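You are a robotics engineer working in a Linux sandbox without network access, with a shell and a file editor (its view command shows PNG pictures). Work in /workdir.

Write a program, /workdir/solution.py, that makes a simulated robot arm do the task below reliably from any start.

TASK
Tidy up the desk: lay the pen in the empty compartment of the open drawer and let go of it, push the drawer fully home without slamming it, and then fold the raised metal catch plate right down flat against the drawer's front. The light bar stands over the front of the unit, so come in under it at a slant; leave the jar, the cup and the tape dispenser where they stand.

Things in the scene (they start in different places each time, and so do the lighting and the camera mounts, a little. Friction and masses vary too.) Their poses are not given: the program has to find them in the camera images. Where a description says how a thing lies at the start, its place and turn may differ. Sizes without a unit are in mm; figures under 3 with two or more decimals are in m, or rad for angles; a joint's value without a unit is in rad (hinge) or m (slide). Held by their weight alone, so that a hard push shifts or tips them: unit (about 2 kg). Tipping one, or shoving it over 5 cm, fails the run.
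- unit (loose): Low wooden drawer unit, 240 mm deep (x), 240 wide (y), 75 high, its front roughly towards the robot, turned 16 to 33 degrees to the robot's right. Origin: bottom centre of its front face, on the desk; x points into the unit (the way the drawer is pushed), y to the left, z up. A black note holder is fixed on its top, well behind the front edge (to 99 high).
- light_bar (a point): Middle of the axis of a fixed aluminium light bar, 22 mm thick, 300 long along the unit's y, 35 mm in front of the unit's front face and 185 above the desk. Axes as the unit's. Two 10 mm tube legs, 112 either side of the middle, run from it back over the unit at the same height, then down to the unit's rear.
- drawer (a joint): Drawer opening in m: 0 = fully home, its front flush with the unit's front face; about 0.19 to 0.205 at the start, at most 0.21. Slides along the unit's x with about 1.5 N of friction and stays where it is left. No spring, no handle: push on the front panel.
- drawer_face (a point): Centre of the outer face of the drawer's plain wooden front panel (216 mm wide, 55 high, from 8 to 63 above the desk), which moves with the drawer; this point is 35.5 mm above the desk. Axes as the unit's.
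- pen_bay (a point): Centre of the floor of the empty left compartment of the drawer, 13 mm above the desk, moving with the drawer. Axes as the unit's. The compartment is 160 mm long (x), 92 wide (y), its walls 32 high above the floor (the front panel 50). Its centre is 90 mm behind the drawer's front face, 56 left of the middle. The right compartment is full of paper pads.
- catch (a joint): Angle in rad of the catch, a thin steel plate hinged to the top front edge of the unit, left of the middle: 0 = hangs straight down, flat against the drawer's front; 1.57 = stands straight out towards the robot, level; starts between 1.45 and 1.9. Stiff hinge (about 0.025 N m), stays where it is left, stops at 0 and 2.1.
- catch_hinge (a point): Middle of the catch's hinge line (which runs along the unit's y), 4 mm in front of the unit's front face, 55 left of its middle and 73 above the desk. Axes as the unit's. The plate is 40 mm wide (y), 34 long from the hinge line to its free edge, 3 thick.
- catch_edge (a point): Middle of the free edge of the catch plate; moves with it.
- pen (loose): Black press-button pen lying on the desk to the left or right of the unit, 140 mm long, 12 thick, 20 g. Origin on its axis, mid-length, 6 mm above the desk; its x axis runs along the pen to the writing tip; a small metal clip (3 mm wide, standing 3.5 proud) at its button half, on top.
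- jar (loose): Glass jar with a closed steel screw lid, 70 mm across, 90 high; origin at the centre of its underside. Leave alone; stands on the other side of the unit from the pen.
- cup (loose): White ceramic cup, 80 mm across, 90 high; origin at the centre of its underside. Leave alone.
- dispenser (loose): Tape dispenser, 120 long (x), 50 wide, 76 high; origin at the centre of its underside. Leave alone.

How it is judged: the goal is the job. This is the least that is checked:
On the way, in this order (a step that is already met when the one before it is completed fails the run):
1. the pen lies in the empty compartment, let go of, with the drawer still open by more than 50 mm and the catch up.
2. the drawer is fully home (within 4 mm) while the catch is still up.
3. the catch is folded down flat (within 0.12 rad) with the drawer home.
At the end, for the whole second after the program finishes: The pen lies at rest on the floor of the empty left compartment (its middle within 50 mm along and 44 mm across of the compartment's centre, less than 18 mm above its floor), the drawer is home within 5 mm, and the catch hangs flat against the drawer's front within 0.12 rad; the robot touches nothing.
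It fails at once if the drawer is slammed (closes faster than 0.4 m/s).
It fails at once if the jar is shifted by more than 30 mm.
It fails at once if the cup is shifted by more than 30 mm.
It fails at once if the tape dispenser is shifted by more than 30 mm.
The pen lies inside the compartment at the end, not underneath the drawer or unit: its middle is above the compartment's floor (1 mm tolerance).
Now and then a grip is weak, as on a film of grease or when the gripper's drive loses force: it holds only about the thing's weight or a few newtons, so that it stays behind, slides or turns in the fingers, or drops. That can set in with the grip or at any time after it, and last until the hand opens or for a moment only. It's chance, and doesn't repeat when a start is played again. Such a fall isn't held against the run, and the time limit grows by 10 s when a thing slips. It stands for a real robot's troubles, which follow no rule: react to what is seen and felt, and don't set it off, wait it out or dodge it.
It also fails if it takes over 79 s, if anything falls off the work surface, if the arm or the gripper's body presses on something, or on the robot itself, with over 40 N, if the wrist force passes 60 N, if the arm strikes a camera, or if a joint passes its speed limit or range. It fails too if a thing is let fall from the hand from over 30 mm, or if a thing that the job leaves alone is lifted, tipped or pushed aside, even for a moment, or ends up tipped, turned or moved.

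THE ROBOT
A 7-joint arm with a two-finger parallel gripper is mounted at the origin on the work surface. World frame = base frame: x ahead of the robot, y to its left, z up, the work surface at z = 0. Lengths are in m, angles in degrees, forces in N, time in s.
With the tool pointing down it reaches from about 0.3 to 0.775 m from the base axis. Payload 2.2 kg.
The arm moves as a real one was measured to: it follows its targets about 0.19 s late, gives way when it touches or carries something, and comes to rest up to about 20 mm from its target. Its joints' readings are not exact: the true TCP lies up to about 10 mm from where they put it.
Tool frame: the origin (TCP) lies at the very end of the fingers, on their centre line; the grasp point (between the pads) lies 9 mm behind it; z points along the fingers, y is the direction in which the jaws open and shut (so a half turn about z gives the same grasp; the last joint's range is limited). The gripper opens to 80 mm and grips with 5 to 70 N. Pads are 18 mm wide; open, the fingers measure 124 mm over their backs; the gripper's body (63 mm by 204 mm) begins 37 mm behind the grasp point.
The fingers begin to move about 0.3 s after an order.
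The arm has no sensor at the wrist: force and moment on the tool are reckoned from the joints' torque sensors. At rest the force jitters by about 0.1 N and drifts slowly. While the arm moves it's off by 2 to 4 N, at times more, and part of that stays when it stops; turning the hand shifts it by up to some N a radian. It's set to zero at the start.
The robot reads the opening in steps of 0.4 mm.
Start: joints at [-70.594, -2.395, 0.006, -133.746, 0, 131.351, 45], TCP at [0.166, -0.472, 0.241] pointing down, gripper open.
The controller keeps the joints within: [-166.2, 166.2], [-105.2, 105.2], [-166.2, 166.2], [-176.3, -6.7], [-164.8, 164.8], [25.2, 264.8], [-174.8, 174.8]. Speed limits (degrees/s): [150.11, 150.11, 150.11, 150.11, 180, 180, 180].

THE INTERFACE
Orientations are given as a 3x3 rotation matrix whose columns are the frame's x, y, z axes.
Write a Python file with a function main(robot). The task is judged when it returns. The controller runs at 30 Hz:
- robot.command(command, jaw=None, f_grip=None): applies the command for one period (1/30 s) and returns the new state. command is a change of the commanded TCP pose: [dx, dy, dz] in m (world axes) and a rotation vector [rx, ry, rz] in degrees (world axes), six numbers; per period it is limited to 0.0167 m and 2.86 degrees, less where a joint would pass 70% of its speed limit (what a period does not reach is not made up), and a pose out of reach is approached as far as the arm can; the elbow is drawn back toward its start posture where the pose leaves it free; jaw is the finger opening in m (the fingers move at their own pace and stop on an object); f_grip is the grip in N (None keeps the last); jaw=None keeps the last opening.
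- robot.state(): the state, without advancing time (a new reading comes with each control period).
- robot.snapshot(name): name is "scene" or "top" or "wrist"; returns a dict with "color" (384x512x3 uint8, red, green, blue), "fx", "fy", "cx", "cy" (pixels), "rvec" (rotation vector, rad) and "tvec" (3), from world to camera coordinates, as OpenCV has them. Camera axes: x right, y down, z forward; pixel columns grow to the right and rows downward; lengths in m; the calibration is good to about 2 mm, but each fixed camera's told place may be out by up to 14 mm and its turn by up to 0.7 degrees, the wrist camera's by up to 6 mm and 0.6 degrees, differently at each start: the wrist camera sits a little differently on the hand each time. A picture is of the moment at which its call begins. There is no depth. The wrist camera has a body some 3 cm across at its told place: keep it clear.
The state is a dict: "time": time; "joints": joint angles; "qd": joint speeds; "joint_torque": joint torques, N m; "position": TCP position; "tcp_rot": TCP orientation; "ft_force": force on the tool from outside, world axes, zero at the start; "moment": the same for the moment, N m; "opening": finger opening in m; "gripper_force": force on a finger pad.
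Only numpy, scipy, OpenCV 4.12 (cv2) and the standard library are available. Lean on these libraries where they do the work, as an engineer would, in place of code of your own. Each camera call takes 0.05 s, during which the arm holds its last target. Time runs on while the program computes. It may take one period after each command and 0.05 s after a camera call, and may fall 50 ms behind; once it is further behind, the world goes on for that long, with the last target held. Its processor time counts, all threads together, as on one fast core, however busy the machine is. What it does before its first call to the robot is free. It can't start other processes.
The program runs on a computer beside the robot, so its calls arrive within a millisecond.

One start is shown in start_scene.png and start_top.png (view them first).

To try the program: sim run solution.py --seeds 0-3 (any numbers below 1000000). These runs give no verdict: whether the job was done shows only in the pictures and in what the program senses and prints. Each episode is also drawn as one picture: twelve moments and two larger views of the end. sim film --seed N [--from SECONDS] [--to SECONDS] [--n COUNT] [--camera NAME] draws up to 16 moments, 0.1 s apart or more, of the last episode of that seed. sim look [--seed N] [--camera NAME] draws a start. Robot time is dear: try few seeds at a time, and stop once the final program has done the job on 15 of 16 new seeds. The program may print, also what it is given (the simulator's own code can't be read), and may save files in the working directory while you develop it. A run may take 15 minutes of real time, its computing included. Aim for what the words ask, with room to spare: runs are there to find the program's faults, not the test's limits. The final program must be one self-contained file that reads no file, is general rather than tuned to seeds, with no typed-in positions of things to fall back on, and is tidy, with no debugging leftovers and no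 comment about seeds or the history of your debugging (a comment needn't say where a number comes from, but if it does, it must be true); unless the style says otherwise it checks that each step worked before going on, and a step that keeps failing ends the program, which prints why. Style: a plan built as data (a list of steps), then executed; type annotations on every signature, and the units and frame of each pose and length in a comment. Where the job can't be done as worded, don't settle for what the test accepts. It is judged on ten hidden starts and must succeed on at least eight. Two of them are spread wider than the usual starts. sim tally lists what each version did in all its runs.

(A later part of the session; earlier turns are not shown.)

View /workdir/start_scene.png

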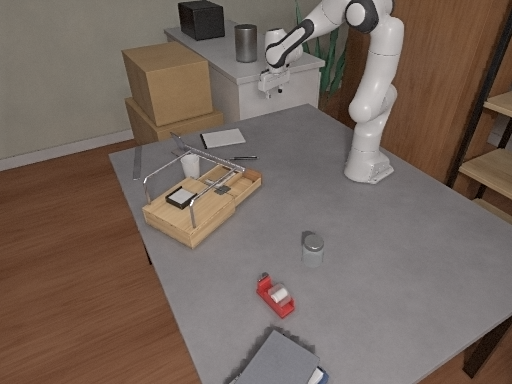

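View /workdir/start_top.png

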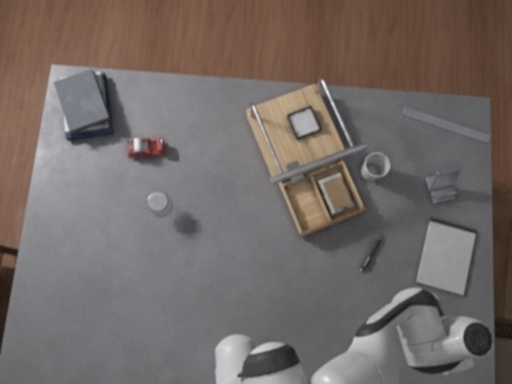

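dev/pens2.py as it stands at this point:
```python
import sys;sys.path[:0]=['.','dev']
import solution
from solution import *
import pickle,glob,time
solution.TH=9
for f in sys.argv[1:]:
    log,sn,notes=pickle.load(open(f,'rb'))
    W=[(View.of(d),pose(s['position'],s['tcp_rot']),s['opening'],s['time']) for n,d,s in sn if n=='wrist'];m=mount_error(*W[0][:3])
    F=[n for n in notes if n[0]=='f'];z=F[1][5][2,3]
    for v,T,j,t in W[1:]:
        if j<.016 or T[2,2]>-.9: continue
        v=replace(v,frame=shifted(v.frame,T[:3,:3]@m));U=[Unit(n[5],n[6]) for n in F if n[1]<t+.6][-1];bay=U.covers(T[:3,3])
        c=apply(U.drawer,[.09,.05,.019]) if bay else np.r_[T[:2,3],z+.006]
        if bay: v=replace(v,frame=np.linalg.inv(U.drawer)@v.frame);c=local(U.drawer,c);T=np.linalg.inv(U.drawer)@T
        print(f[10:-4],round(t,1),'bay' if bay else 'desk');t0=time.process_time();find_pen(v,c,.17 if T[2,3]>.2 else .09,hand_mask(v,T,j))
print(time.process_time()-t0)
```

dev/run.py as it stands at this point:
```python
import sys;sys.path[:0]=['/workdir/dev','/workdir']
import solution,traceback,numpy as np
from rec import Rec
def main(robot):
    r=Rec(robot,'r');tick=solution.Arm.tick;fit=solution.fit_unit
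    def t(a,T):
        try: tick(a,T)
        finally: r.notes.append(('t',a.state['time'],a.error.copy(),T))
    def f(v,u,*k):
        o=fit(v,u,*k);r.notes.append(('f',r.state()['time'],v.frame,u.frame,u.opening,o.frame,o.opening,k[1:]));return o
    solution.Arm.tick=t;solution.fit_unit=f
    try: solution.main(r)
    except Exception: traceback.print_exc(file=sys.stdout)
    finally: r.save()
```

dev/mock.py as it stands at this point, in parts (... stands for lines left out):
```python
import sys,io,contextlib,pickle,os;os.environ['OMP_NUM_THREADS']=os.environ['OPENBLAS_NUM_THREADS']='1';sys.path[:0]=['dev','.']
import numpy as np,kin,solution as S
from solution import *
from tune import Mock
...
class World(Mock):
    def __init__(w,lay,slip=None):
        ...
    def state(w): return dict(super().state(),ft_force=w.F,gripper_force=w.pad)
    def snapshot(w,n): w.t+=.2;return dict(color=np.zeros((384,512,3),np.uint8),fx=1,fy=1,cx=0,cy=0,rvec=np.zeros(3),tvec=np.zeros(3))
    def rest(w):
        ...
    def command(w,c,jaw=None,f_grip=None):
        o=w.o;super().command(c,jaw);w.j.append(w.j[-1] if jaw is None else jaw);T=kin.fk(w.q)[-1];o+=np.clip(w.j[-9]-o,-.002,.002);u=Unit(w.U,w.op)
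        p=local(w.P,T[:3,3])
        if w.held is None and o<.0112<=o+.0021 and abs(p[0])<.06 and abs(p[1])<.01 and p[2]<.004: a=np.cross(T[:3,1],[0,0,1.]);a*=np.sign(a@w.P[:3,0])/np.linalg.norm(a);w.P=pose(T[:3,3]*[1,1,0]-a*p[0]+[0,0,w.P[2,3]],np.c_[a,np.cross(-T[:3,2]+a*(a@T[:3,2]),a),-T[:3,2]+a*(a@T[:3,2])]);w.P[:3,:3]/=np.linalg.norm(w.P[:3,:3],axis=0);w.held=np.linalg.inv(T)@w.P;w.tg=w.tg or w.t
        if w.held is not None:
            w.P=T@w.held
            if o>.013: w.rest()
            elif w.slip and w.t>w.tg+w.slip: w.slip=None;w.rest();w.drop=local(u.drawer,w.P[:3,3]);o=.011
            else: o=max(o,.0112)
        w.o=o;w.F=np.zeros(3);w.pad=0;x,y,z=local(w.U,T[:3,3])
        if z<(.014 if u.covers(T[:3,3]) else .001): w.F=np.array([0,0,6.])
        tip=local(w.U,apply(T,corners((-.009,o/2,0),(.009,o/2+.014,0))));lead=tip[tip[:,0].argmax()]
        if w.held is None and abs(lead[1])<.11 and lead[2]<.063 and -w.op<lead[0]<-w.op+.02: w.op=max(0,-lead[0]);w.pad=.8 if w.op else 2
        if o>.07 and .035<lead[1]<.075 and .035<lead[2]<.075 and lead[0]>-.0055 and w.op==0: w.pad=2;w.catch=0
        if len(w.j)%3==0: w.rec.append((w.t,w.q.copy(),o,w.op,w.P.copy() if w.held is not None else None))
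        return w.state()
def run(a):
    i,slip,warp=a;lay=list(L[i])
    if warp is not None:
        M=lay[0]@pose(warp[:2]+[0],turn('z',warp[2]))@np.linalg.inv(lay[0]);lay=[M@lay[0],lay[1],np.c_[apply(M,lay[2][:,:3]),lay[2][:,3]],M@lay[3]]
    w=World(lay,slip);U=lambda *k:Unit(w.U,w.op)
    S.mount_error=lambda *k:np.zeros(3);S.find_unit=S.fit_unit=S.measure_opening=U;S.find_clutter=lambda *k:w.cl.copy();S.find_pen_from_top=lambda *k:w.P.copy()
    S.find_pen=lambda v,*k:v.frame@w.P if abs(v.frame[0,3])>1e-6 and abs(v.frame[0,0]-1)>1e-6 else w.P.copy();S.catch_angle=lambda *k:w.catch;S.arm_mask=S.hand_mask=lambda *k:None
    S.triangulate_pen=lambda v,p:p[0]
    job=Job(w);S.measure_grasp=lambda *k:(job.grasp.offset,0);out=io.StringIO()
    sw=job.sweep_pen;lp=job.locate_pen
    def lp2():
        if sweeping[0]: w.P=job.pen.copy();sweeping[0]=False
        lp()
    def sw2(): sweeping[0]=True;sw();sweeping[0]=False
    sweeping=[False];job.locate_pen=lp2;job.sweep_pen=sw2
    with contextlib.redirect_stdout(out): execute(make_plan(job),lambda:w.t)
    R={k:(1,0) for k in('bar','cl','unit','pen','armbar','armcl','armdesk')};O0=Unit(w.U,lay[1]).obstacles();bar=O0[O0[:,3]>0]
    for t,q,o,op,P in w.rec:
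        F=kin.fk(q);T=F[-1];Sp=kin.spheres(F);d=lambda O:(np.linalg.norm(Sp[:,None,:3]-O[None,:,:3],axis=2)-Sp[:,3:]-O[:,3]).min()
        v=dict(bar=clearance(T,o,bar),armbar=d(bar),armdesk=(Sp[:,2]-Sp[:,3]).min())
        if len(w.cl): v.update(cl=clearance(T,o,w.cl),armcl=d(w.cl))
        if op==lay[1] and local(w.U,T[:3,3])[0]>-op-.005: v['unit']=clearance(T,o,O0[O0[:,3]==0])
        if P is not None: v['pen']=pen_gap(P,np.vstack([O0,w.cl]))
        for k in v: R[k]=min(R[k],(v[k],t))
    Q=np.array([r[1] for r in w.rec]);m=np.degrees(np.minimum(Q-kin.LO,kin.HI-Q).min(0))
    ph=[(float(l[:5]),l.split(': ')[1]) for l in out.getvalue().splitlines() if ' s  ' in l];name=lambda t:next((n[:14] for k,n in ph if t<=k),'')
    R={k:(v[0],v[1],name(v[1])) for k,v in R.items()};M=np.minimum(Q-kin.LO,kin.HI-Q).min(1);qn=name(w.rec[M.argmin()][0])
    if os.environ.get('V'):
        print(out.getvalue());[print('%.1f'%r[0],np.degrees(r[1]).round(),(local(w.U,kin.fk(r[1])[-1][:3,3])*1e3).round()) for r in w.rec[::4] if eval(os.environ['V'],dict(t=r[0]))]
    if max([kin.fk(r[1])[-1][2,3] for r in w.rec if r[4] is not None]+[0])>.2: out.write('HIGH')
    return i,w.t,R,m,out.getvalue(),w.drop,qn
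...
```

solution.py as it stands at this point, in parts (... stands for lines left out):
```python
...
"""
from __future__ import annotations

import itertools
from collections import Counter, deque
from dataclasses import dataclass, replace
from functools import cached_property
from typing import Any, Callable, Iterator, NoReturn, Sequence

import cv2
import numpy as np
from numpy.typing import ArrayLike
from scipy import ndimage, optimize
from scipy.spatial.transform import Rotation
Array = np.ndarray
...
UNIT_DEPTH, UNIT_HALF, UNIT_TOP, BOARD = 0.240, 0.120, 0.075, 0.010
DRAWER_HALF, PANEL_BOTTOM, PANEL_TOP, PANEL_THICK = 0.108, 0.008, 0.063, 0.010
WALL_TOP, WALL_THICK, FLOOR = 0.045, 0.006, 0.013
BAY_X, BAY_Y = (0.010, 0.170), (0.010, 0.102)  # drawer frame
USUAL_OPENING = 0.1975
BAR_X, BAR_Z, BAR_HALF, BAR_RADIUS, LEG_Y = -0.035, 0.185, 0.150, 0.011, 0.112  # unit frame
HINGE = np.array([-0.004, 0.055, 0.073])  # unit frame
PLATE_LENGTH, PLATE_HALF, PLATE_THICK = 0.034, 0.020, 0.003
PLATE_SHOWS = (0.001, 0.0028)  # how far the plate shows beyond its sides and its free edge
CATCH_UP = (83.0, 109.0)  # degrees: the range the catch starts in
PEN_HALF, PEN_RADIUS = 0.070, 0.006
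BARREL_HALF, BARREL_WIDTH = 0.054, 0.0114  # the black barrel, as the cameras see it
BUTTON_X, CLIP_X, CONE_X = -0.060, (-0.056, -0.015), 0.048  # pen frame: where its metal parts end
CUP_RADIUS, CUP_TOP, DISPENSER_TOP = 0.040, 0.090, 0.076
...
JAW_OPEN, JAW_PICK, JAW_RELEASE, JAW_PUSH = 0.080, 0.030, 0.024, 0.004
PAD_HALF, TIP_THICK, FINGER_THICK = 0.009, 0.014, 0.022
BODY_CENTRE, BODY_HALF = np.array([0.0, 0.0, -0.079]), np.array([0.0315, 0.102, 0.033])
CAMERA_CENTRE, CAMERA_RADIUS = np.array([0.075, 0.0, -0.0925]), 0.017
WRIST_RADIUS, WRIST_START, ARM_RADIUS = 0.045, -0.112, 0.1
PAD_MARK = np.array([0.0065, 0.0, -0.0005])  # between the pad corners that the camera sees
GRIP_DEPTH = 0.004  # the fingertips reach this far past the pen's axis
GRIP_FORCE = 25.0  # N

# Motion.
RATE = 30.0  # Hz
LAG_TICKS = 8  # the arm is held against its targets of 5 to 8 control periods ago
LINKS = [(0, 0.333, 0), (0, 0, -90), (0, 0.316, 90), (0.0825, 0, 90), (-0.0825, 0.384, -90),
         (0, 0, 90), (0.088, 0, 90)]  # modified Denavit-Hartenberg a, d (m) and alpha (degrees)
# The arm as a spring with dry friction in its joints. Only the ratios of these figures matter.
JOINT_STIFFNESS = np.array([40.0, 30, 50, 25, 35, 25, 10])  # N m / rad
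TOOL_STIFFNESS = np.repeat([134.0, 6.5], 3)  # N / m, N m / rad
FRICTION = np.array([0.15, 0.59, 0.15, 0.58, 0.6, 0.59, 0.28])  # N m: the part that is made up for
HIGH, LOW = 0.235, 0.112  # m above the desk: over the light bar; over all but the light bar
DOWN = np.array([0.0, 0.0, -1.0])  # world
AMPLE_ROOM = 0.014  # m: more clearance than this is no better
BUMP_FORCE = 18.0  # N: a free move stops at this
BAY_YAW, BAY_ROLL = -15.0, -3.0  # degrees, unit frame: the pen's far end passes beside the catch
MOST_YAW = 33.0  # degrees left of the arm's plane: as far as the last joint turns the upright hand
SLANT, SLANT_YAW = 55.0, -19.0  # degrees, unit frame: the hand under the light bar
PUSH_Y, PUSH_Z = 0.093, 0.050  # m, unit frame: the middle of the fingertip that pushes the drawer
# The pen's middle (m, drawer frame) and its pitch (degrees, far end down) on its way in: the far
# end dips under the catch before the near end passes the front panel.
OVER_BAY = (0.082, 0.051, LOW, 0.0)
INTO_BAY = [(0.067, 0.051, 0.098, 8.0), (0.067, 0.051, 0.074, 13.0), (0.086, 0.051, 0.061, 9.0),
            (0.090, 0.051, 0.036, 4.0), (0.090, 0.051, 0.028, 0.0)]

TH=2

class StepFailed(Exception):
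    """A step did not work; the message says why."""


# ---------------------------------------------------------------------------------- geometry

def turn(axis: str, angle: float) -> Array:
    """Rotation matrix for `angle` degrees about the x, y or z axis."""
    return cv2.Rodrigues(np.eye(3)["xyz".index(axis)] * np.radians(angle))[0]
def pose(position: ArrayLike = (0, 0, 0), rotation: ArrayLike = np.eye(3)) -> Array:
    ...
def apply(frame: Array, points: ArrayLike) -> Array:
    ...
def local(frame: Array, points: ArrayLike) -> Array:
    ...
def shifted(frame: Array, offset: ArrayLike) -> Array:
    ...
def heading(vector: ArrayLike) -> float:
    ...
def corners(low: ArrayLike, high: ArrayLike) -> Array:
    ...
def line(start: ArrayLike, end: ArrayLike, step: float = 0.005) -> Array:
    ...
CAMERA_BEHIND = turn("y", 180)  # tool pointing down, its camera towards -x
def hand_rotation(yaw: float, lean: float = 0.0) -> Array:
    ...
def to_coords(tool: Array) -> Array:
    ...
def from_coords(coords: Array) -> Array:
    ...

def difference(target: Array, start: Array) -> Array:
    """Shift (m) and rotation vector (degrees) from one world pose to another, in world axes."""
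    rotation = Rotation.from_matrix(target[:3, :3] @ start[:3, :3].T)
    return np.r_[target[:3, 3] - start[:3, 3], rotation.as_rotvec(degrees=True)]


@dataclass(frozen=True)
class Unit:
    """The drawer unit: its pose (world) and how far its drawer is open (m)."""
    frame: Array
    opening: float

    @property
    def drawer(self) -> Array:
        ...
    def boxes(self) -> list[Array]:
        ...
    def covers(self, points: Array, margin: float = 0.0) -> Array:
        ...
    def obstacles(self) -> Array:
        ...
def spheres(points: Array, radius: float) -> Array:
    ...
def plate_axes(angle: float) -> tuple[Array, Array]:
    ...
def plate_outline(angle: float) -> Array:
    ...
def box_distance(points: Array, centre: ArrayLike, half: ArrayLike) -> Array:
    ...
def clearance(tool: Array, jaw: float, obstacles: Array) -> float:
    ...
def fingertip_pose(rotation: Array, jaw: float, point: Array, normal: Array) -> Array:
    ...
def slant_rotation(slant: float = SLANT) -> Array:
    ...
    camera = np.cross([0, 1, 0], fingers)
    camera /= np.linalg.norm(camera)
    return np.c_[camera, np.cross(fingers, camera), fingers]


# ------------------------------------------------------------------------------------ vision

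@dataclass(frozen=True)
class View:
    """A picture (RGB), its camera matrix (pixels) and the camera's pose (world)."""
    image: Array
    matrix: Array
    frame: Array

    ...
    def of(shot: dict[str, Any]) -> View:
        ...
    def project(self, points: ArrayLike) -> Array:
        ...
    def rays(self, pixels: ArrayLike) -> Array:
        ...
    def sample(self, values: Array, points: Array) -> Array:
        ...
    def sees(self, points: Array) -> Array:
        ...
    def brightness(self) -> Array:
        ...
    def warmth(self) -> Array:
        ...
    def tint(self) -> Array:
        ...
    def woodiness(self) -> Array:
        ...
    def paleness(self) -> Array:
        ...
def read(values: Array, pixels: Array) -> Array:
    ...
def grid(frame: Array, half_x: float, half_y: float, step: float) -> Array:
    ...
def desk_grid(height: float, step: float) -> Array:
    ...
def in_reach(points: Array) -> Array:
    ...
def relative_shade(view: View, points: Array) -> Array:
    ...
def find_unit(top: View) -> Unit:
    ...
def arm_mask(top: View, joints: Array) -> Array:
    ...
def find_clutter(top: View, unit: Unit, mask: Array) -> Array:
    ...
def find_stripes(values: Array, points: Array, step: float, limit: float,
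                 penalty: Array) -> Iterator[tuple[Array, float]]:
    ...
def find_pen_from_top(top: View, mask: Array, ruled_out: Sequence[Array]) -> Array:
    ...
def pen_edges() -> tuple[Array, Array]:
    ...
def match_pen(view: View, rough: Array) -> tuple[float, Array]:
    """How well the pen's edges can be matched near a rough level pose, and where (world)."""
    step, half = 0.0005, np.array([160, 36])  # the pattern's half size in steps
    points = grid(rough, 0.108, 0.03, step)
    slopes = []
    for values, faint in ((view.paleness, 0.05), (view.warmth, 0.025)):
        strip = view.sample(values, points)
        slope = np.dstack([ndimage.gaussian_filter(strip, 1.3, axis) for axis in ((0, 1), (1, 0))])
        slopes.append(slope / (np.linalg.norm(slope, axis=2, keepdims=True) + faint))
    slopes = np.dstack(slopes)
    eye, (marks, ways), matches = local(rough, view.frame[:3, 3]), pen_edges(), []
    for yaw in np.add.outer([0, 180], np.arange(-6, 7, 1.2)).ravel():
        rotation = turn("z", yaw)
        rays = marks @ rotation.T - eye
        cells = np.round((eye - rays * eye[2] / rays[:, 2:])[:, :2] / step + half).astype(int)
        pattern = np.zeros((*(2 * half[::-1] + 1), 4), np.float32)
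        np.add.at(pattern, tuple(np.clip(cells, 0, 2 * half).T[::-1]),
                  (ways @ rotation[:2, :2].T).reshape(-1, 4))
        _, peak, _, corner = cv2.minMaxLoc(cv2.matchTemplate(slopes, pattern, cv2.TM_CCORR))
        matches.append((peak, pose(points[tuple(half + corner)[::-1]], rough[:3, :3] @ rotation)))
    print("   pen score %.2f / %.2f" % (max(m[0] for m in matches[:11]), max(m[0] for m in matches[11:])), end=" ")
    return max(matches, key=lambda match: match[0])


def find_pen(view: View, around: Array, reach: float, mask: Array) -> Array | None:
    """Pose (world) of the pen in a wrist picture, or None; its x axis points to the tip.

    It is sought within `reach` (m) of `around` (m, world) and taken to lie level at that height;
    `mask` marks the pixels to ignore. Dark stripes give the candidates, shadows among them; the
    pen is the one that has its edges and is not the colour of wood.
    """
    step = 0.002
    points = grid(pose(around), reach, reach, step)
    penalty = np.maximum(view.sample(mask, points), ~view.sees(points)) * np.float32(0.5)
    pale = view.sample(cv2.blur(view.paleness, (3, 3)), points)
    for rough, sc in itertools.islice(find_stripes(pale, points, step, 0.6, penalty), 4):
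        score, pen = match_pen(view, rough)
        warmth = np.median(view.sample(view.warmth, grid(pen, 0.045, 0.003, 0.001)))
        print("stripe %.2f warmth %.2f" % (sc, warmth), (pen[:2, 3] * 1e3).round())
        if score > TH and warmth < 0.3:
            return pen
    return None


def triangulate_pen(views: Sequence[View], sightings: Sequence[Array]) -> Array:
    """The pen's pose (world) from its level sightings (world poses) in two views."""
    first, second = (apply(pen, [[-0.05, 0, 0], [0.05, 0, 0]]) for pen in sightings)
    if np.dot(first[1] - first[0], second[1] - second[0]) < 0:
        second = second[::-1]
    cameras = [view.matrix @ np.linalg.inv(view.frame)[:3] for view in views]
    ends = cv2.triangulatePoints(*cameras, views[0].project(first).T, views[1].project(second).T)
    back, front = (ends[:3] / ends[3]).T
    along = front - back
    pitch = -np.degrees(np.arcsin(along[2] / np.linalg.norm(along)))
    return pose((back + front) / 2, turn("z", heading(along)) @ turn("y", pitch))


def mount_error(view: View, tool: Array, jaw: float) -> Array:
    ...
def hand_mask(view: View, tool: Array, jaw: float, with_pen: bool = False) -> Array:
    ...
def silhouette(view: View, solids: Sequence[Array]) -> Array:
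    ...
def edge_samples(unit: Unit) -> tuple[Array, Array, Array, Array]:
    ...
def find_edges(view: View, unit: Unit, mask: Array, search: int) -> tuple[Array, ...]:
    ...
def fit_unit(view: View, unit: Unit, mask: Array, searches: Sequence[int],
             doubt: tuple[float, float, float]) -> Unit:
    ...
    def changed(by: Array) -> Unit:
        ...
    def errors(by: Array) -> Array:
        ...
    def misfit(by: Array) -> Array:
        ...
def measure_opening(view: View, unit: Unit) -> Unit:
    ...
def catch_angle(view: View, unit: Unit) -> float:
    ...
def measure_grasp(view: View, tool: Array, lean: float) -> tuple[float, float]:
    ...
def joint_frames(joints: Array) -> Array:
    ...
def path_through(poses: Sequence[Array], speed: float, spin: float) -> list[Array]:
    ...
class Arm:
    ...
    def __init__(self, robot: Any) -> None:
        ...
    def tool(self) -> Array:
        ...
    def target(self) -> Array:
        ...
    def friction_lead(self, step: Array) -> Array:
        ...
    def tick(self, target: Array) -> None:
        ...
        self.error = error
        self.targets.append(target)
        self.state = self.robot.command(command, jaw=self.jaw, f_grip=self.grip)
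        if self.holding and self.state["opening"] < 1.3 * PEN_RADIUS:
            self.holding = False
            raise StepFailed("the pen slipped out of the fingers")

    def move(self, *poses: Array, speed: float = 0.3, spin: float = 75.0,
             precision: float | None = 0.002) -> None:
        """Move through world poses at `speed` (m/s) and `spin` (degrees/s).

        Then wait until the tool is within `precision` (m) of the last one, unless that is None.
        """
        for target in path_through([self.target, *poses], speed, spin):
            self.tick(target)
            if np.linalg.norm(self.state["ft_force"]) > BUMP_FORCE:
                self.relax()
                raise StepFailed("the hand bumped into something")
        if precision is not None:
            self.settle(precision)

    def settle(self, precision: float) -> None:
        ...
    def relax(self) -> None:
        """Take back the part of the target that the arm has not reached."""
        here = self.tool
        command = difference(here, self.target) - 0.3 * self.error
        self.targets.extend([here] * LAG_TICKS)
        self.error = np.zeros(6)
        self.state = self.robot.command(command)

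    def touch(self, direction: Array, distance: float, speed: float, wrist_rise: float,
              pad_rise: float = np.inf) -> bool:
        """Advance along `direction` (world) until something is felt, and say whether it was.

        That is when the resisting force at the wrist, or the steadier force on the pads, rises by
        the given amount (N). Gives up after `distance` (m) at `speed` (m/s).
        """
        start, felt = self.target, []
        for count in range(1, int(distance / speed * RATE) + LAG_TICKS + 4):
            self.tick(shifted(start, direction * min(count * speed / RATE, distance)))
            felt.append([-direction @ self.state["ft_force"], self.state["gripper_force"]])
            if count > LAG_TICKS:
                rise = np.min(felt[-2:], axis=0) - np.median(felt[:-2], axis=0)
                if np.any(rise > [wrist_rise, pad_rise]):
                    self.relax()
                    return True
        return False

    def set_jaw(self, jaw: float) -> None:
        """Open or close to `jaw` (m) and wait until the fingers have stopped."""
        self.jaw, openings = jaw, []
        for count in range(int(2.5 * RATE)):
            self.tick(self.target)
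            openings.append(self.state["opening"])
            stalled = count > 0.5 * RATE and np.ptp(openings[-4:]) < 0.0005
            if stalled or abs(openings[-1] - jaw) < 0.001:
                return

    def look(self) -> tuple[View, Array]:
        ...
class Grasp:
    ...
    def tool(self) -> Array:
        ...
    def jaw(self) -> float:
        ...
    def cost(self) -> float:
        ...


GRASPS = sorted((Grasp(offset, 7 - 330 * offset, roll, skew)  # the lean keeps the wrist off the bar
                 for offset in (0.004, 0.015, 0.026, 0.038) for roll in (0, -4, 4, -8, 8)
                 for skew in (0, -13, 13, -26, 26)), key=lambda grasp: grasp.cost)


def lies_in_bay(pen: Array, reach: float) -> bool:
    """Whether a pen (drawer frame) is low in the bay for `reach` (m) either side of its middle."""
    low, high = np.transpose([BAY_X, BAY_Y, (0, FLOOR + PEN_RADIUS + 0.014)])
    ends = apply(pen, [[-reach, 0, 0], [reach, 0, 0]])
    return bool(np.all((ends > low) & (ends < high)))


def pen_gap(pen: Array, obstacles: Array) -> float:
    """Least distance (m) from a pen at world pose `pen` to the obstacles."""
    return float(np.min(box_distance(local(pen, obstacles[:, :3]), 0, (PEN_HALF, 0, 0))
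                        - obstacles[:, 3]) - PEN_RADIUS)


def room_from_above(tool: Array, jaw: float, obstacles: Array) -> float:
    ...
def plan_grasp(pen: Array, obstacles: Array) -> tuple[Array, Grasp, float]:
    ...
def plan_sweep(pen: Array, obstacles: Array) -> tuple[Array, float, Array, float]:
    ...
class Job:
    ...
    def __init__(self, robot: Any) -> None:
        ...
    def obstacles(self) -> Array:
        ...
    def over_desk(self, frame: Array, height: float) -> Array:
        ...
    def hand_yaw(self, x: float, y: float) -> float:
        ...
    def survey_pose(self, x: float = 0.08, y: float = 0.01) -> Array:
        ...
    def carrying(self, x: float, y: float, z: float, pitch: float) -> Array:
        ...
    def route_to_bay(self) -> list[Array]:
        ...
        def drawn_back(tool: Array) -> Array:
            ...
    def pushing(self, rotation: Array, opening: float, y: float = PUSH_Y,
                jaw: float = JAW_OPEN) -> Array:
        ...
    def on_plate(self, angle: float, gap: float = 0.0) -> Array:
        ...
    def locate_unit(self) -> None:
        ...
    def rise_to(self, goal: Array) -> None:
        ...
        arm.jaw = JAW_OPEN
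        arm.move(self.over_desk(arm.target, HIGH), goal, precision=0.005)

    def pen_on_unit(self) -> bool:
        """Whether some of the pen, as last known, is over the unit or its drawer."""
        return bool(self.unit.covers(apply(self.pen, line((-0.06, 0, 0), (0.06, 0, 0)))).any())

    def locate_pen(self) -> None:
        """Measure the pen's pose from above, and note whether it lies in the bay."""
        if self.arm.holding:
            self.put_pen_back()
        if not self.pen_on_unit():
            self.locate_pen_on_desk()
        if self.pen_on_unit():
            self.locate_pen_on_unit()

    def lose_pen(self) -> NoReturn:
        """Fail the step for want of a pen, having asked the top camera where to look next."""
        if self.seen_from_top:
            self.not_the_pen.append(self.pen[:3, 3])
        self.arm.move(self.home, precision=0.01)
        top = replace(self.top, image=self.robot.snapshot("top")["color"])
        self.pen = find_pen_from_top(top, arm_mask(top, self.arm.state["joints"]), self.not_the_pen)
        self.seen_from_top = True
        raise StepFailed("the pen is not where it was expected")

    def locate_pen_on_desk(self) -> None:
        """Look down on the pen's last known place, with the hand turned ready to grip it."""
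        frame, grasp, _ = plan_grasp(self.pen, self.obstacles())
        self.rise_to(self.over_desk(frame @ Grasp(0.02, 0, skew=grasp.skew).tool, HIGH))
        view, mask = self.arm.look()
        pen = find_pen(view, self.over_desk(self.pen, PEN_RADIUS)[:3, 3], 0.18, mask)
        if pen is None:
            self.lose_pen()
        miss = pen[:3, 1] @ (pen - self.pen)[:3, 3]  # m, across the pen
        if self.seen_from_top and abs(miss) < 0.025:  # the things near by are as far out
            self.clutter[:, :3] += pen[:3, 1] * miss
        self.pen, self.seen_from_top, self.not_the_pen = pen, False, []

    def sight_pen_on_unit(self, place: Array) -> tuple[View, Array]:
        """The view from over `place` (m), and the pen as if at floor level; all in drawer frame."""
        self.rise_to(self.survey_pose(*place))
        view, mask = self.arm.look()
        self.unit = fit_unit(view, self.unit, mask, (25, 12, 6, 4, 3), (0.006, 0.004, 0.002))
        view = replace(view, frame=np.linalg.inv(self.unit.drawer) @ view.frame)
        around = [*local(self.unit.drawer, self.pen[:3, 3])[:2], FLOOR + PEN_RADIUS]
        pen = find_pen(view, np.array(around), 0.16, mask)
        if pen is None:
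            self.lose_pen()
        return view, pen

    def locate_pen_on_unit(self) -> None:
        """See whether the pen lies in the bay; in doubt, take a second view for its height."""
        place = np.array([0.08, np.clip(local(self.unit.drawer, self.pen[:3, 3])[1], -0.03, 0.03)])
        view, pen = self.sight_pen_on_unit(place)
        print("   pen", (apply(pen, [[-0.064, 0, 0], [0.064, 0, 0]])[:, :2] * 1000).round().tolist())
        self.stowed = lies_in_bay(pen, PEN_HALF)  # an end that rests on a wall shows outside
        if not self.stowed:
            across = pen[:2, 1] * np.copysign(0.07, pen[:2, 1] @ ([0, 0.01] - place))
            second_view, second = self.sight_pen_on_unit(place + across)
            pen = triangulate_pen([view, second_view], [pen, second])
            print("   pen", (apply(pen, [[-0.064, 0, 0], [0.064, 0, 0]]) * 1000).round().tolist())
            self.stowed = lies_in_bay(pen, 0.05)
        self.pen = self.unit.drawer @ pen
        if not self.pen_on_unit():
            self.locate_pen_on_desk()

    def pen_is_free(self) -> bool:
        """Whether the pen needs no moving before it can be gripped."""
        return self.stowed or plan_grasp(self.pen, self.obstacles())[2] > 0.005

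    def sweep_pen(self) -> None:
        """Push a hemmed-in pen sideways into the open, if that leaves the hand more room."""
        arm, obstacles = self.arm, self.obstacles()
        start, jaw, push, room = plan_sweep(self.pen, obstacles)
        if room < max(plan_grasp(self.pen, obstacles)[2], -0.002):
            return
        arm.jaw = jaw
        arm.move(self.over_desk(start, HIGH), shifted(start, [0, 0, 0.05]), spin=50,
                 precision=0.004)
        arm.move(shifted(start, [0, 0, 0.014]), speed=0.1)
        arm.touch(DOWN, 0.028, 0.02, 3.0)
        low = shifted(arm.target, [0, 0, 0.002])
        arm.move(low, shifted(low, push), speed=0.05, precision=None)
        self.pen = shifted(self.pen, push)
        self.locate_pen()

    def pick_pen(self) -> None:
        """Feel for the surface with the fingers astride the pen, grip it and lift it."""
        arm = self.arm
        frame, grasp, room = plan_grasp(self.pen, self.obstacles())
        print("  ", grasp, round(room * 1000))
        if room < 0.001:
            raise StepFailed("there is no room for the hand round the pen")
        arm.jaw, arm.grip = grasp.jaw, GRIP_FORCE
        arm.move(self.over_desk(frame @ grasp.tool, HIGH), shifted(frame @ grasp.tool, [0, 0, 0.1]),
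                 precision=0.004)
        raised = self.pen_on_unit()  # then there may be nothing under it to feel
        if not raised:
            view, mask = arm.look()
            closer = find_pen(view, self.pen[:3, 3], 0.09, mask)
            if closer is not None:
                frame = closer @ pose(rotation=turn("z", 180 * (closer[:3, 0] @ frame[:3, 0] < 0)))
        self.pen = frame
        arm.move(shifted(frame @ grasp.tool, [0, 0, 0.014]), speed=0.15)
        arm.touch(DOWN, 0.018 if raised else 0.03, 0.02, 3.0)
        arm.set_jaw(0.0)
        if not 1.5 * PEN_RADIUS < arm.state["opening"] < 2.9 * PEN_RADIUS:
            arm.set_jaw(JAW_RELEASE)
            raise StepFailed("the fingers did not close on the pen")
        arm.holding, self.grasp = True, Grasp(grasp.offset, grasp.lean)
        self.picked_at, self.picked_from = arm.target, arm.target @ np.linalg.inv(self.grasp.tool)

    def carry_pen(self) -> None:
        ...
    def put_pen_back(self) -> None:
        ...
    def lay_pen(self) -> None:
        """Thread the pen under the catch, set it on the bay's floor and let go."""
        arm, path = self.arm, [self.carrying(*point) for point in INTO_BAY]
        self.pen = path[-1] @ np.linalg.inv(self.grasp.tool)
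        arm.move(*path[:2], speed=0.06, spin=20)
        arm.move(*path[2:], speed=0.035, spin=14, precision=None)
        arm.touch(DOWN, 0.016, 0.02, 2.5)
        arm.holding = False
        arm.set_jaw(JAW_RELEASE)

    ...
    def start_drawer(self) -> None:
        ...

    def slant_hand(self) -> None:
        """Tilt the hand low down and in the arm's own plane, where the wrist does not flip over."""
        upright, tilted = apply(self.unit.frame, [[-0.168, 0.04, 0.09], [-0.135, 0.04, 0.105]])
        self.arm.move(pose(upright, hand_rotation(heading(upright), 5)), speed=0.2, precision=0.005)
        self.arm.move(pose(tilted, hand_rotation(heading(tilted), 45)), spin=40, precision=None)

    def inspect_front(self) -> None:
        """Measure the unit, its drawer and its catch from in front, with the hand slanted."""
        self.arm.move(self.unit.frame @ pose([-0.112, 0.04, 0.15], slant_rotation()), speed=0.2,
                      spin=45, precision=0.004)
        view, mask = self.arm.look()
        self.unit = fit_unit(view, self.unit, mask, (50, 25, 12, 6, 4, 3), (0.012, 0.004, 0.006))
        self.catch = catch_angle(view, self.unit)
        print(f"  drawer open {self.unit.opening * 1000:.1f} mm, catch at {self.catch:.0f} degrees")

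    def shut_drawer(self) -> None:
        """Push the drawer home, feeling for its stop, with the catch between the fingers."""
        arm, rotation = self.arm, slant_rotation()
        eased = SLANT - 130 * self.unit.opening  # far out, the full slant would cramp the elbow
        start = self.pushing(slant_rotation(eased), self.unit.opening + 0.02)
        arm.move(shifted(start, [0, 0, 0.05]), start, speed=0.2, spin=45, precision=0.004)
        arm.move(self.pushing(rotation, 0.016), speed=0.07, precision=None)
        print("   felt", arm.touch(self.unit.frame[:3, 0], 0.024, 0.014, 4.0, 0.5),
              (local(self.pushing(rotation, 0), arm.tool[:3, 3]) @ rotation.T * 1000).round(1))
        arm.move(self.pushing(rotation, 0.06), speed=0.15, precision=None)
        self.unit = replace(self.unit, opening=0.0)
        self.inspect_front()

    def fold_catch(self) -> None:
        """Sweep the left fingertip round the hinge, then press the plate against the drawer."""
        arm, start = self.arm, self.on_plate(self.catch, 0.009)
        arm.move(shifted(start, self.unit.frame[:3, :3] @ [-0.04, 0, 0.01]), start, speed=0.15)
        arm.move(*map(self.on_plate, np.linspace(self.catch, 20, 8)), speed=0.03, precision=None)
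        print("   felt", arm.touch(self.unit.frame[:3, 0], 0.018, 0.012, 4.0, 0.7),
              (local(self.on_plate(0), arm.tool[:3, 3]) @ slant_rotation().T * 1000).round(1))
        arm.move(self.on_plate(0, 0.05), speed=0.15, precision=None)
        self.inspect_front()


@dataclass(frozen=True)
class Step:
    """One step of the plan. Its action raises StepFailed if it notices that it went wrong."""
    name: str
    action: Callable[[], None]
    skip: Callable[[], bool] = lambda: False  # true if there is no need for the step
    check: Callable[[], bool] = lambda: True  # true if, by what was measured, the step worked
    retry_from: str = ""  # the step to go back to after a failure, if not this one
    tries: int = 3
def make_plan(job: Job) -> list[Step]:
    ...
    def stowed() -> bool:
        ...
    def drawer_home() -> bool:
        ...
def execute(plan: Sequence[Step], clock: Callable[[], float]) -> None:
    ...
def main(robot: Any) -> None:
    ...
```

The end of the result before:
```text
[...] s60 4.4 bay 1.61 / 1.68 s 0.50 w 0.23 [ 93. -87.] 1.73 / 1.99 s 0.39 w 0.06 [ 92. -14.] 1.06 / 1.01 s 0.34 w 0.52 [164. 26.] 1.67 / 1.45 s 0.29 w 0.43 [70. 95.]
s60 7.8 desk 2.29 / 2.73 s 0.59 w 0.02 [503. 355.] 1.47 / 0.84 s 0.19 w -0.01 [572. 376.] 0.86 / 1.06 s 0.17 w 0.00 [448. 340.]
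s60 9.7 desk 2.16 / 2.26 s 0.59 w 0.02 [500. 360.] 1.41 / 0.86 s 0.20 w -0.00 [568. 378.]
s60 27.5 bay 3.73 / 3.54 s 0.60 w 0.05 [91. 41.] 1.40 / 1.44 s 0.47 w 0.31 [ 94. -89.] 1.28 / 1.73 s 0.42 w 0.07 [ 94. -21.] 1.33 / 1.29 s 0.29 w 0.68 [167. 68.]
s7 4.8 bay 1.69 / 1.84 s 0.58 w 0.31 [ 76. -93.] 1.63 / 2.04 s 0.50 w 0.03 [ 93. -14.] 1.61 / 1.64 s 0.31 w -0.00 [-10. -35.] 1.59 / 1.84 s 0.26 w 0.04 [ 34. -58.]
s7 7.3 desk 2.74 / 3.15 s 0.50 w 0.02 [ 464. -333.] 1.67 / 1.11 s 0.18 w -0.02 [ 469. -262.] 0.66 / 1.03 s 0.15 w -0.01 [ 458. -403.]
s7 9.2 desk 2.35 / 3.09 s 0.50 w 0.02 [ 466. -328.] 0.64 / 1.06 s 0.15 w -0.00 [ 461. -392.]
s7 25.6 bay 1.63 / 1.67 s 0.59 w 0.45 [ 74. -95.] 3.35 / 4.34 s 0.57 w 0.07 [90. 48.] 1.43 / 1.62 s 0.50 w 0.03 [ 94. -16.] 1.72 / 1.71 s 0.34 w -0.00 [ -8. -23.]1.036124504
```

```bash
cd /workdir && python3 - <<'E'
s=open('solution.py').read()
def rep(a,b,n=1):
    global s
    assert s.count(a)==n,(s.count(a),a)
    s=s.replace(a,b)
def between(a,b,new):
    global s
    i=s.index(a);j=s.index(b,i);s=s[:i]+new+s[j:]
rep("\nTH=2\n\nclass StepFailed","\n\nclass StepFailed")
rep("(view.warmth, 0.025))","(np.clip(view.warmth, 0.1, 0.4), 0.02))")
between("def find_pen(view","def triangulate_pen",'''def find_pen(view: View, around: Array, reach: float, mask: Array, least: float) -> Array | None:
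    """Pose (world) of the pen in a wrist picture, or None; its x axis points to the tip.

    It is sought within `reach` (m) of `around` (m, world) and taken to lie level at that height;
    `mask` marks the pixels to ignore. Dark stripes are the candidates, shadows among them; the pen
    is the first that is not the colour of wood and whose edges raise its score to `least`.
    """
    step = 0.002
    points = grid(pose(around), reach, reach, step)
    penalty = np.maximum(view.sample(mask, points), ~view.sees(points)) * np.float32(0.5)
    pale = view.sample(cv2.blur(view.paleness, (3, 3)), points)
    for rough, darkness in itertools.islice(find_stripes(pale, points, step, 0.6, penalty), 5):
        if np.median(view.sample(view.warmth, grid(rough, 0.045, 0.003, 0.001))) < 0.3:
            score, pen = match_pen(view, rough)
            print("total %.2f" % (score + 2 * darkness), (pen[:2, 3] * 1e3).round())
            if score + 2 * darkness > least:
                return pen
    return None


''')
rep("GRIP_FORCE = 25.0  # N\n","GRIP_FORCE = 25.0  # N\nDESK_SCORE, WOOD_SCORE = 2.45, 3.6  # the least that the pen scores in `find_pen` on each ground\n")
between("    def locate_pen(self)","    def pen_is_free",'''    def locate_pen(self) -> None:
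        """Measure the pen's pose from above, and note whether it lies in the bay."""
        arm, searches = self.arm, [self.seek_on_desk, self.seek_on_unit]
        if arm.holding:
            self.put_pen_back()
        if self.seen_from_top:
            searches.pop()
        elif self.pen_on_unit():
            searches.reverse()
        if any(search() for search in searches):
            self.seen_from_top, self.not_the_pen = False, []
            return
        if self.seen_from_top:
            self.not_the_pen.append(self.pen[:3, 3])
        arm.move(self.home, precision=0.01)
        top = replace(self.top, image=self.robot.snapshot("top")["color"])
        self.pen = find_pen_from_top(top, arm_mask(top, arm.state["joints"]), self.not_the_pen)
        self.seen_from_top = True
        raise StepFailed("the pen is not where it was expected")

    def sight_on_desk(self, reach: float) -> Array | None:
        """The pen's pose if it is seen on the desk within `reach` (m) of its last known place."""
        view, mask = self.arm.look()
        unit = silhouette(view, [apply(self.unit.frame, box) for box in self.unit.boxes()])
        around = self.over_desk(self.pen, PEN_RADIUS)[:3, 3]
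        return find_pen(view, around, reach, np.maximum(mask, unit), DESK_SCORE)

    def seek_on_desk(self) -> bool:
        """Look for the pen round its last known place, with the hand turned ready to grip it."""
        frame, grasp, _ = plan_grasp(self.pen, self.obstacles())
        self.rise_to(self.over_desk(frame @ Grasp(0.02, 0, skew=grasp.skew).tool, HIGH))
        pen = self.sight_on_desk(0.18)
        if pen is None:
            return False
        miss = pen[:3, 1] @ (pen - self.pen)[:3, 3]  # m, across the pen
        if self.seen_from_top and abs(miss) < 0.025:  # the things near by are as far out
            self.clutter[:, :3] += pen[:3, 1] * miss
        self.pen = pen
        return True

    def seek_on_unit(self) -> bool:
        """Look for the pen in and on the drawer, from two places so as to get its height."""
        place, views, sightings = np.array([0.08, -0.01]), [], []  # all in the drawer frame
        for _ in range(2):
            self.rise_to(self.survey_pose(*place))
            view, mask = self.arm.look()
            self.unit = fit_unit(view, self.unit, mask, (25, 12, 6, 4, 3), (0.006, 0.004, 0.002))
            view = replace(view, frame=np.linalg.inv(self.unit.drawer) @ view.frame)
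            guesses = (find_pen(view, np.array([0.09, 0.02, z + PEN_RADIUS]), 0.17, mask, WOOD_SCORE)
                       for z in (FLOOR, WALL_TOP))
            pen = next((guess for guess in guesses if guess is not None), None)
            if pen is None:
                return False
            views, sightings = views + [view], sightings + [pen]
            place = place + pen[:2, 1] * np.copysign(0.06, pen[:2, 1] @ [-1, 1])  # across the pen
        pen = triangulate_pen(views, sightings)
        print("   pen", (apply(pen, [[-0.064, 0, 0], [0.064, 0, 0]]) * 1000).round().tolist())
        self.pen, self.stowed = self.unit.drawer @ pen, lies_in_bay(pen)
        return True

''')
between("def lies_in_bay","def pen_gap",'''def lies_in_bay(pen: Array) -> bool:
    """Whether a pen at this pose (drawer frame) lies in the bay, with neither end on a wall."""
    low, high = np.transpose([BAY_X, BAY_Y, (0, FLOOR + PEN_RADIUS + 0.014)])
    ends = apply(pen, [[-0.05, 0, 0], [0.05, 0, 0]])
    return bool(np.all((ends > low) & (ends < high)))


''')
rep('''        if not raised:
            view, mask = arm.look()
            closer = find_pen(view, self.pen[:3, 3], 0.09, mask)
            if closer is not None:
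                frame = closer @ pose(rotation=turn("z", 180 * (closer[:3, 0] @ frame[:3, 0] < 0)))
''','''        closer = None if raised else self.sight_on_desk(0.09)
        if closer is not None:
            frame = closer @ pose(rotation=turn("z", 180 * (closer[:3, 0] @ frame[:3, 0] < 0)))
''')
rep("Iterator, NoReturn, ","Iterator, ")
# guarded press
between("    def touch(self","    def set_jaw",'''    def touch_down(self, distance: float) -> None:
        """Sink until the wrist feels a support, but by `distance` (m) at most."""
        start, speed, felt = self.target, 0.02, []
        for count in range(1, int(distance / speed * RATE) + LAG_TICKS + 4):
            self.tick(shifted(start, [0, 0, -min(count * speed / RATE, distance)]))
            felt.append(self.state["ft_force"][2])
            if count > LAG_TICKS and min(felt[-2:]) > np.median(felt[:-2]) + TOUCH_FORCE:
                self.relax()
                return

    def push_to_stop(self, path: Sequence[Array], rise: float) -> None:
        """Push with the open fingers along `path` (world poses) until the thing meets its stop.

        That is when the force on the pads, which is far steadier than the wrist's, stays `rise`
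        (N) above what it took to keep the thing moving.
        """
        felt = []
        for target in [*path, *[path[-1]] * LAG_TICKS]:
            self.tick(target)
            self.check_bump()
            if self.state["gripper_force"] > 0.2:
                felt.append(self.state["gripper_force"])
                if len(felt) > 5 and min(felt[-3:]) > min(np.median(felt), MOST_DRAG) + rise:
                    break
        self.relax()

''')
rep('''            self.tick(target)
            if np.linalg.norm(self.state["ft_force"]) > BUMP_FORCE:
                self.relax()
                raise StepFailed("the hand bumped into something")
''','''            self.tick(target)
            self.check_bump()
''')
rep('''    def move(self, *poses''','''    def check_bump(self) -> None:
        """Stop and fail if the wrist feels more force than any step calls for."""
        if np.linalg.norm(self.state["ft_force"]) > BUMP_FORCE:
            self.relax()
            raise StepFailed("the hand bumped into something")

    def move(self, *poses''')
rep("BUMP_FORCE = 18.0  # N: a free move stops at this\n","TOUCH_FORCE, BUMP_FORCE = 2.8, 18.0  # N at the wrist: a support is felt; a move is broken off\nMOST_DRAG = 1.3  # N on the pads: more than the drawer or the catch needs to keep moving\n")
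rep("DOWN = np.array([0.0, 0.0, -1.0])  # world\n","")
rep("arm.touch(DOWN, 0.028, 0.02, 3.0)","arm.touch_down(0.028)");rep("arm.touch(DOWN, 0.018 if raised else 0.03, 0.02, 3.0)","arm.touch_down(0.018 if raised else 0.03)");rep("arm.touch(DOWN, 0.016, 0.02, 2.5)","arm.touch_down(0.016)")
between("    def inspect_front(","@dataclass(frozen=True)\nclass Step",'''    def inspect_front(self) -> None:
        """Measure the unit, its drawer and its catch from in front, with the hand slanted."""
        viewpoint = pose([-0.105 - 0.3 * self.unit.opening, 0.05, 0.155], slant_rotation(46))
        self.arm.move(self.unit.frame @ viewpoint, speed=0.2, spin=45, precision=0.004)
        view, mask = self.arm.look()
        self.unit = fit_unit(view, self.unit, mask, (50, 25, 12, 6, 4, 3), (0.012, 0.004, 0.006))
        self.catch = catch_angle(view, self.unit)
        print(f"  drawer open {self.unit.opening * 1000:.1f} mm, catch at {self.catch:.0f} degrees")

    def shut_drawer(self) -> None:
        """Push the drawer home, the last of the way at a crawl, with the catch between the fingers."""
        arm, rotation = self.arm, slant_rotation()
        eased = SLANT - 130 * self.unit.opening  # far out, the full slant would cramp the elbow
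        start = self.pushing(slant_rotation(eased), self.unit.opening + 0.02)
        near, beyond = self.pushing(rotation, 0.016), self.pushing(rotation, -0.01)
        arm.move(shifted(start, [0, 0, 0.05]), start, speed=0.2, spin=45, precision=0.004)
        arm.push_to_stop(path_through([start, near], 0.06, 45)
                         + path_through([near, beyond], 0.014, 45), 0.4)
        print("   felt", (local(self.pushing(rotation, 0), arm.tool[:3, 3]) @ rotation.T * 1000).round(1))
        arm.move(self.pushing(rotation, 0.06), speed=0.15, precision=None)
        self.unit = replace(self.unit, opening=0.0)
        self.inspect_front()

    def fold_catch(self) -> None:
        """Sweep the left fingertip round the hinge until the plate lies against the drawer."""
        arm, start = self.arm, self.on_plate(self.catch, 0.009)
        arc = [self.on_plate(angle) for angle in np.linspace(self.catch, 20, 8)]
        beyond = shifted(arc[-1], self.unit.frame[:3, 0] * 0.018)
        arm.move(shifted(start, self.unit.frame[:3, :3] @ [-0.04, 0, 0.01]), start, speed=0.15)
        arm.push_to_stop(path_through([start, *arc], 0.03, 45)
                         + path_through([arc[-1], beyond], 0.012, 45), 0.9)
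        print("   felt", (local(self.on_plate(0), arm.tool[:3, 3]) @ slant_rotation().T * 1000).round(1))
        arm.move(self.on_plate(0, 0.05), speed=0.15, precision=None)
        self.inspect_front()


''')
rep("PUSH_Y, PUSH_Z = 0.093, 0.050","PUSH_Y, PUSH_Z = 0.094, 0.050")
open('solution.py','w').write(s)
s=open('dev/pens2.py').read()
s=s.replace("solution.TH=9","").replace("hand_mask(v,T,j))","np.maximum(hand_mask(v,T,j),0 if bay else silhouette(v,[apply(U.frame,b) for b in U.boxes()])),9)")
open('dev/pens2.py','w').write(s)
s=open('dev/run.py').read()
s=s.replace("    solution.Arm.tick=t;","""    push=solution.Arm.push_to_stop
    def p(a,*k):
        push(a,*k);v,_=a.look();r.notes.append(('p',a.state['time'],v.frame,a.tool))
    solution.Arm.push_to_stop=p
    solution.Arm.tick=t;""")
open('dev/run.py','w').write(s)
E
python3 dev/pens2.py data/done/s*.pkl | tr -d '\n' | sed 's/pen score [0-9.]* \/ [0-9.]*//g; s/total//g; s/  */ /g; s/\(s[0-9]\+a\? [0-9]\)/\n\1/g'; python3 dev/mock.py "[(i,s,None) for i in (5,9,44,60,15,71,75) for s in (None,.8)]" 2>&1 | sed 's/np.float64//g' | cut -c1-220
```

```text

s15 4.3 bay 2.20 [136. -95.]
s15 6.5 desk 2.84 [ 430. -224.] 1.10 [ 450. -269.]
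s15 8.6 bay
s15 10.4 bay 2.52 [122. -10.]
s4 4.7 bay 2.93 [ 60. 147.] 2.41 [-6. 26.]
s4 8.3 desk 3.77 [462. 218.]
s4 13.1 desk 3.26 [459. 222.] 1.38 [499. 220.] 1.49 [389. 216.]
s4 28.8 bay 4.42 [93. 48.] 2.67 [-9. 11.] 2.27 [ -9. -75.]
s44 4.6 bay
s44 7.7 desk 4.46 [527. 245.] 2.02 [572. 300.]
s44 9.6 desk 4.31 [522. 248.]
s44 27.2 bay 4.50 [90. 47.] 2.58 [ 94. -17.]
s5 4.4 bay
s5 6.7 desk 4.28 [523. 153.] 1.65 [595. 171.]
s5 8.8 desk 4.26 [521. 158.] 1.84 [564. 168.] 1.92 [452. 140.]
s5 24.8 bay 4.75 [92. 46.]
s5a 4.4 bay
s5a 6.8 desk 4.28 [523. 153.] 1.63 [578. 166.]
s5a 8.6 desk 3.88 [520. 158.]
s6 4.8 bay
s6 7.0 desk 4.48 [ 432. -273.] 1.65 [ 435. -329.]
s6 9.0 desk 4.32 [ 435. -268.] 1.50 [ 438. -322.]
s6 25.0 bay 5.92 [90. 47.]
s60 4.4 bay
s60 7.8 desk 3.81 [503. 355.] 1.89 [572. 376.] 1.43 [448. 339.]
s60 9.7 desk 3.50 [500. 354.] 1.86 [568. 379.]
s60 27.5 bay 5.00 [91. 41.] 2.35 [ 94. -21.]
s7 4.8 bay 2.22 [ -9. -35.]
s7 7.3 desk 4.45 [ 464. -333.] 2.11 [ 469. -262.] 1.42 [ 458. -403.]
s7 9.2 desk 4.52 [ 466. -328.] 1.46 [ 461. -392.]
s7 25.6 bay 5.59 [90. 49.] 2.35 [ -7. -23.] 2.12 [-7. 24.]0.7771847489999999multiprocessing.pool.RemoteTraceback: 
"""
Traceback (most recent call last):
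  File "/workdir/dev/mock.py", line 44, in run
    with contextlib.redirect_stdout(out): execute(make_plan(job),lambda:w.t)
                                          ~~~~~~~^^^^^^^^^^^^^^^^^^^^^^^^^^^
  File "/workdir/solution.py", line 1340, in execute
    step.action()
    ~~~~~~~~~~~^^
  File "/workdir/dev/mock.py", line 41, in lp2
    lp()
    ~~^^
  File "/workdir/solution.py", line 1101, in locate_pen
    if any(search() for search in searches):
       ~~~^^^^^^^^^^^^^^^^^^^^^^^^^^^^^^^^^
  File "/workdir/solution.py", line 1101, in <genexpr>
    if any(search() for search in searches):
           ~~~~~~^^
  File "/workdir/solution.py", line 1123, in seek_on_desk
    pen = self.sight_on_desk(0.18)
  File "/workdir/solution.py", line 1117, in sight_on_desk
    return find_pen(view, around, reach, np.maximum(mask, unit), DESK_SCORE)
                                         ~~~~~~~~~~^^^^^^^^^^^^
TypeError: '>=' not supported between instances of 'NoneType' and 'float'
"""

The above exception was the direct cause of the following exception:

Traceback (most recent call last):
  File "/workdir/dev/mock.py", line 62, in <module>
    exec(sys.argv[2] if len(sys.argv)>2 else '');jobs=eval(sys.argv[1]);res=Pool(4).map(run,jobs,1)
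                                                                            ~~~~~~~~~~~^^^^^^^^^^^^
TypeError: '>=' not supported between instances of 'NoneType' and 'float'
```

```bash
cd /workdir && wc -l solution.py dev/solution_v1.py; grep -o '^ *def [a-z_]*' solution.py | sort | uniq -d; python3 - <<'E'
s=open('/workdir/dev/mock.py').read()
s=s.replace("S.hand_mask=lambda *k:None","S.hand_mask=S.silhouette=lambda *k:0")
s=s.replace("S.find_pen=lambda v,*k:v.frame@w.P if abs(v.frame[0,3])>1e-6 and abs(v.frame[0,0]-1)>1e-6 else w.P.copy()","S.find_pen=lambda v,*k:None if (k[-1]>3)!=bool(U().covers(w.P[:3,3])) else v.frame@w.P")
s=s.replace("if o>.07 and .035<lead[1]<.075 and .035<lead[2]<.075 and lead[0]>-.0055 and w.op==0: w.pad=2;w.catch=0","if o>.07 and .035<lead[1]<.075 and .035<lead[2]<.075 and lead[0]>-.025 and w.op==0: w.pad=2 if lead[0]>-.0055 else .7;w.catch=0")
open('/workdir/dev/mock.py','w').write(s)
E
python3 dev/mock.py "[(i,s,None) for i in (5,9,44,60,15,71,75) for s in (None,.8)]" 2>&1 | sed 's/np.float64//g' | cut -c1-220
```

```text
  1357 solution.py
  1247 dev/solution_v1.py
  2604 total
    def __init__
    def obstacles
    def tool
(5, 0.8, None) 53.6 {} q4 21  [114. 235.   6.]  12.2 s  failed: carry the pen: the pen slipped out of the fingers 1
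(9, 0.8, None) 52.8 {} q7 10  [  18. -242.    6.]  12.1 s  failed: carry the pen: the pen slipped out of the fingers 1
(44, None, None) 48.3 {} q7 1 carry the pen  0
(44, 0.8, None) 55.2 {} q7 1 carry the pen [296. 380.   6.]  12.5 s  failed: carry the pen: the pen slipped out of the fingers 1
(60, 0.8, None) 56.7 {} q7 2 carry the pen [424. 424.   6.]  13.1 s  failed: carry the pen: the pen slipped out of the fingers 1
(15, 0.8, None) 64.3 {} q4 16  [-118. -118.    6.]  22.9 s  failed: carry the pen: the pen slipped out of the fingers 1
(71, None, None) 62.9 {'cl': (0, 14.5, 'make room roun'), 'unit': (0, 36.5, 'lay the pen in')} q7 17   0
(71, 0.8, None) 69.7 {'cl': (0, 14.5, 'make room roun'), 'unit': (0, 43.2, 'lay the pen in')} q7 17  [236. 349.   6.]  25.4 s  failed: carry the pen: the pen slipped out of the fingers 1
(75, 0.8, None) 56.7 {} q7 5  [253. 366.   6.]  13.2 s  failed: carry the pen: the pen slipped out of the fingers 1
high [60, 60, 71, 71, 75, 75]
time [46.1 54.4 69.7] margins [ 96.  53. 111.   3.  81.  16.   1.] {'bar': 11, 'cl': 0, 'unit': 0, 'pen': 3, 'armbar': 12, 'armcl': 36, 'armdesk': 52}
```

```bash
cd /workdir && sim run dev/run.py --seeds 15,9,3
```

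```text
seed 15: stopped at 89.00 s: out of time (89.0 s, 6.03 s of it while the program computed)
  peaks (forces smoothed over 0.04 s; joint_speed as a share of its limit): {'wrist_N': 10.32, 'joint_speed': 0.45}
  printed:
      5.1 s  done: find the unit
       pen score 1.84 / 2.55 total 3.10 [ 430. -223.]
      7.2 s  done: find the pen
       Grasp(offset=0.038, lean=-5.539999999999999, roll=0, skew=-26) 8
       pen score 1.03 / 1.42 total 1.86 [ 439. -238.]
     16.3 s  done: grip the pen
     22.0 s  failed: carry the pen: the pen's end is not in sight
       pen score 1.83 / 1.84 total 2.44 [ 437. -208.]
       pen score 2.04 / 1.53 total 2.83 [-35. -78.]
       pen score 1.71 / 1.64 total 2.52 [-28. -63.]
     41.6 s  failed: find the pen: the pen is not where it was expected
       pen score 1.61 / 1.84 total 2.44 [ 436. -210.]
     46.7 s  failed: find the pen: the pen is not where it was expected
       pen score 1.89 / 1.85 total 2.62 [ 433. -199.]
     49.6 s  done: find the pen
       Grasp(offset=0.038, lean=-5.539999999999999, roll=0, skew=-26) 5
       pen score 1.11 / 1.37 total 1.85 [ 433. -232.]
     58.1 s  done: grip the pen
       held 42.0 0.0
       room 4.6
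     64.0 s  done: carry the pen
     69.2 s  done: lay the pen in the bay
       pen score 3.17 / 3.11 total 4.34 [90. 56.]
       pen score 3.10 / 2.86 total 4.27 [91. 55.]
       pen [[151.0, 39.0, 25.0], [27.0, 72.0, 24.0]]
     74.2 s  done: see the pen lie in the bay
     78.8 s  done: push the drawer half way
     81.6 s  done: slant the hand
      drawer open 82.9 mm, catch at 91 degrees
     83.3 s  done: see the catch stand up
       felt [-3.7 -1.1 -0.6]
    /workdir/data/r_98080274.pkl
seed 9: ran (53.66 s, 1.84 s of it while the program computed)
  peaks (forces smoothed over 0.04 s; joint_speed as a share of its limit): {'wrist_N': 7.8, 'joint_speed': 0.4}
  printed:
      5.0 s  done: find the unit
       pen score 2.52 / 2.98 total 3.79 [ 571. -445.]
      7.4 s  done: find the pen
       Grasp(offset=0.004, lean=5.68, roll=0, skew=13) 14
       pen score 2.39 / 2.80 total 3.81 [ 574. -441.]
     13.3 s  done: grip the pen
       held 2.4 0.9
       room 9.6
     16.9 s  done: carry the pen
     22.2 s  done: lay the pen in the bay
       pen score 3.38 / 3.46 total 4.56 [92. 49.]
       pen score 3.08 / 3.25 total 4.38 [92. 48.]
       pen [[30.0, 65.0, 22.0], [154.0, 32.0, 22.0]]
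     27.1 s  done: see the pen lie in the bay
     31.9 s  done: push the drawer half way
     34.7 s  done: slant the hand
      drawer open 93.3 mm, catch at 111 degrees
     36.6 s  done: see the catch stand up
       felt [ 0.4 -0.5 -0.7]
      drawer open 2.0 mm, catch at 109 degrees
     44.4 s  done: push the drawer home
       felt [ 6.2 -0.7  0.7]
      drawer open 2.2 mm, catch at -1 degrees
     52.3 s  done: fold the catch
    The desk is tidy.
    /workdir/data/r_97640748.pkl
seed 3: ran (54.28 s, 1.76 s of it while the program computed)
  peaks (forces smoothed over 0.04 s; joint_speed as a share of its limit): {'wrist_N': 7.95, 'joint_speed': 0.4}
  printed:
      5.2 s  done: find the unit
       pen score 2.28 / 2.94 total 3.83 [ 517. -347.]
      8.3 s  done: find the pen
       Grasp(offset=0.004, lean=5.68, roll=0, skew=13) 14
       pen score 1.88 / 2.83 total 3.73 [ 519. -345.]
     13.9 s  done: grip the pen
       held 3.0 1.2
       room 9.3
     18.8 s  done: carry the pen
     24.1 s  done: lay the pen in the bay
       pen score 3.58 / 4.32 total 5.51 [90. 50.]
       pen score 3.51 / 4.40 total 5.56 [89. 49.]
       pen [[27.0, 66.0, 21.0], [151.0, 33.0, 21.0]]
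     28.8 s  done: see the pen lie in the bay
     33.6 s  done: push the drawer half way
     36.4 s  done: slant the hand
      drawer open 90.5 mm, catch at 99 degrees
     38.0 s  done: see the catch stand up
       felt [-1.  -0.1 -0.6]
      drawer open 1.6 mm, catch at 97 degrees
     45.7 s  done: push the drawer home
       felt [ 0.4 -1.2  2.5]
      drawer open 1.5 mm, catch at 0 degrees
     52.9 s  done: fold the catch
    The desk is tidy.
    /workdir/data/r_97597494.pkl
seed 3 drawn, picture: /workdir/pics/film_17_3.png
seed 9 drawn, picture: /workdir/pics/film_17_9.png
seed 15 drawn, picture: /workdir/pics/film_17_15.png
3 run
```

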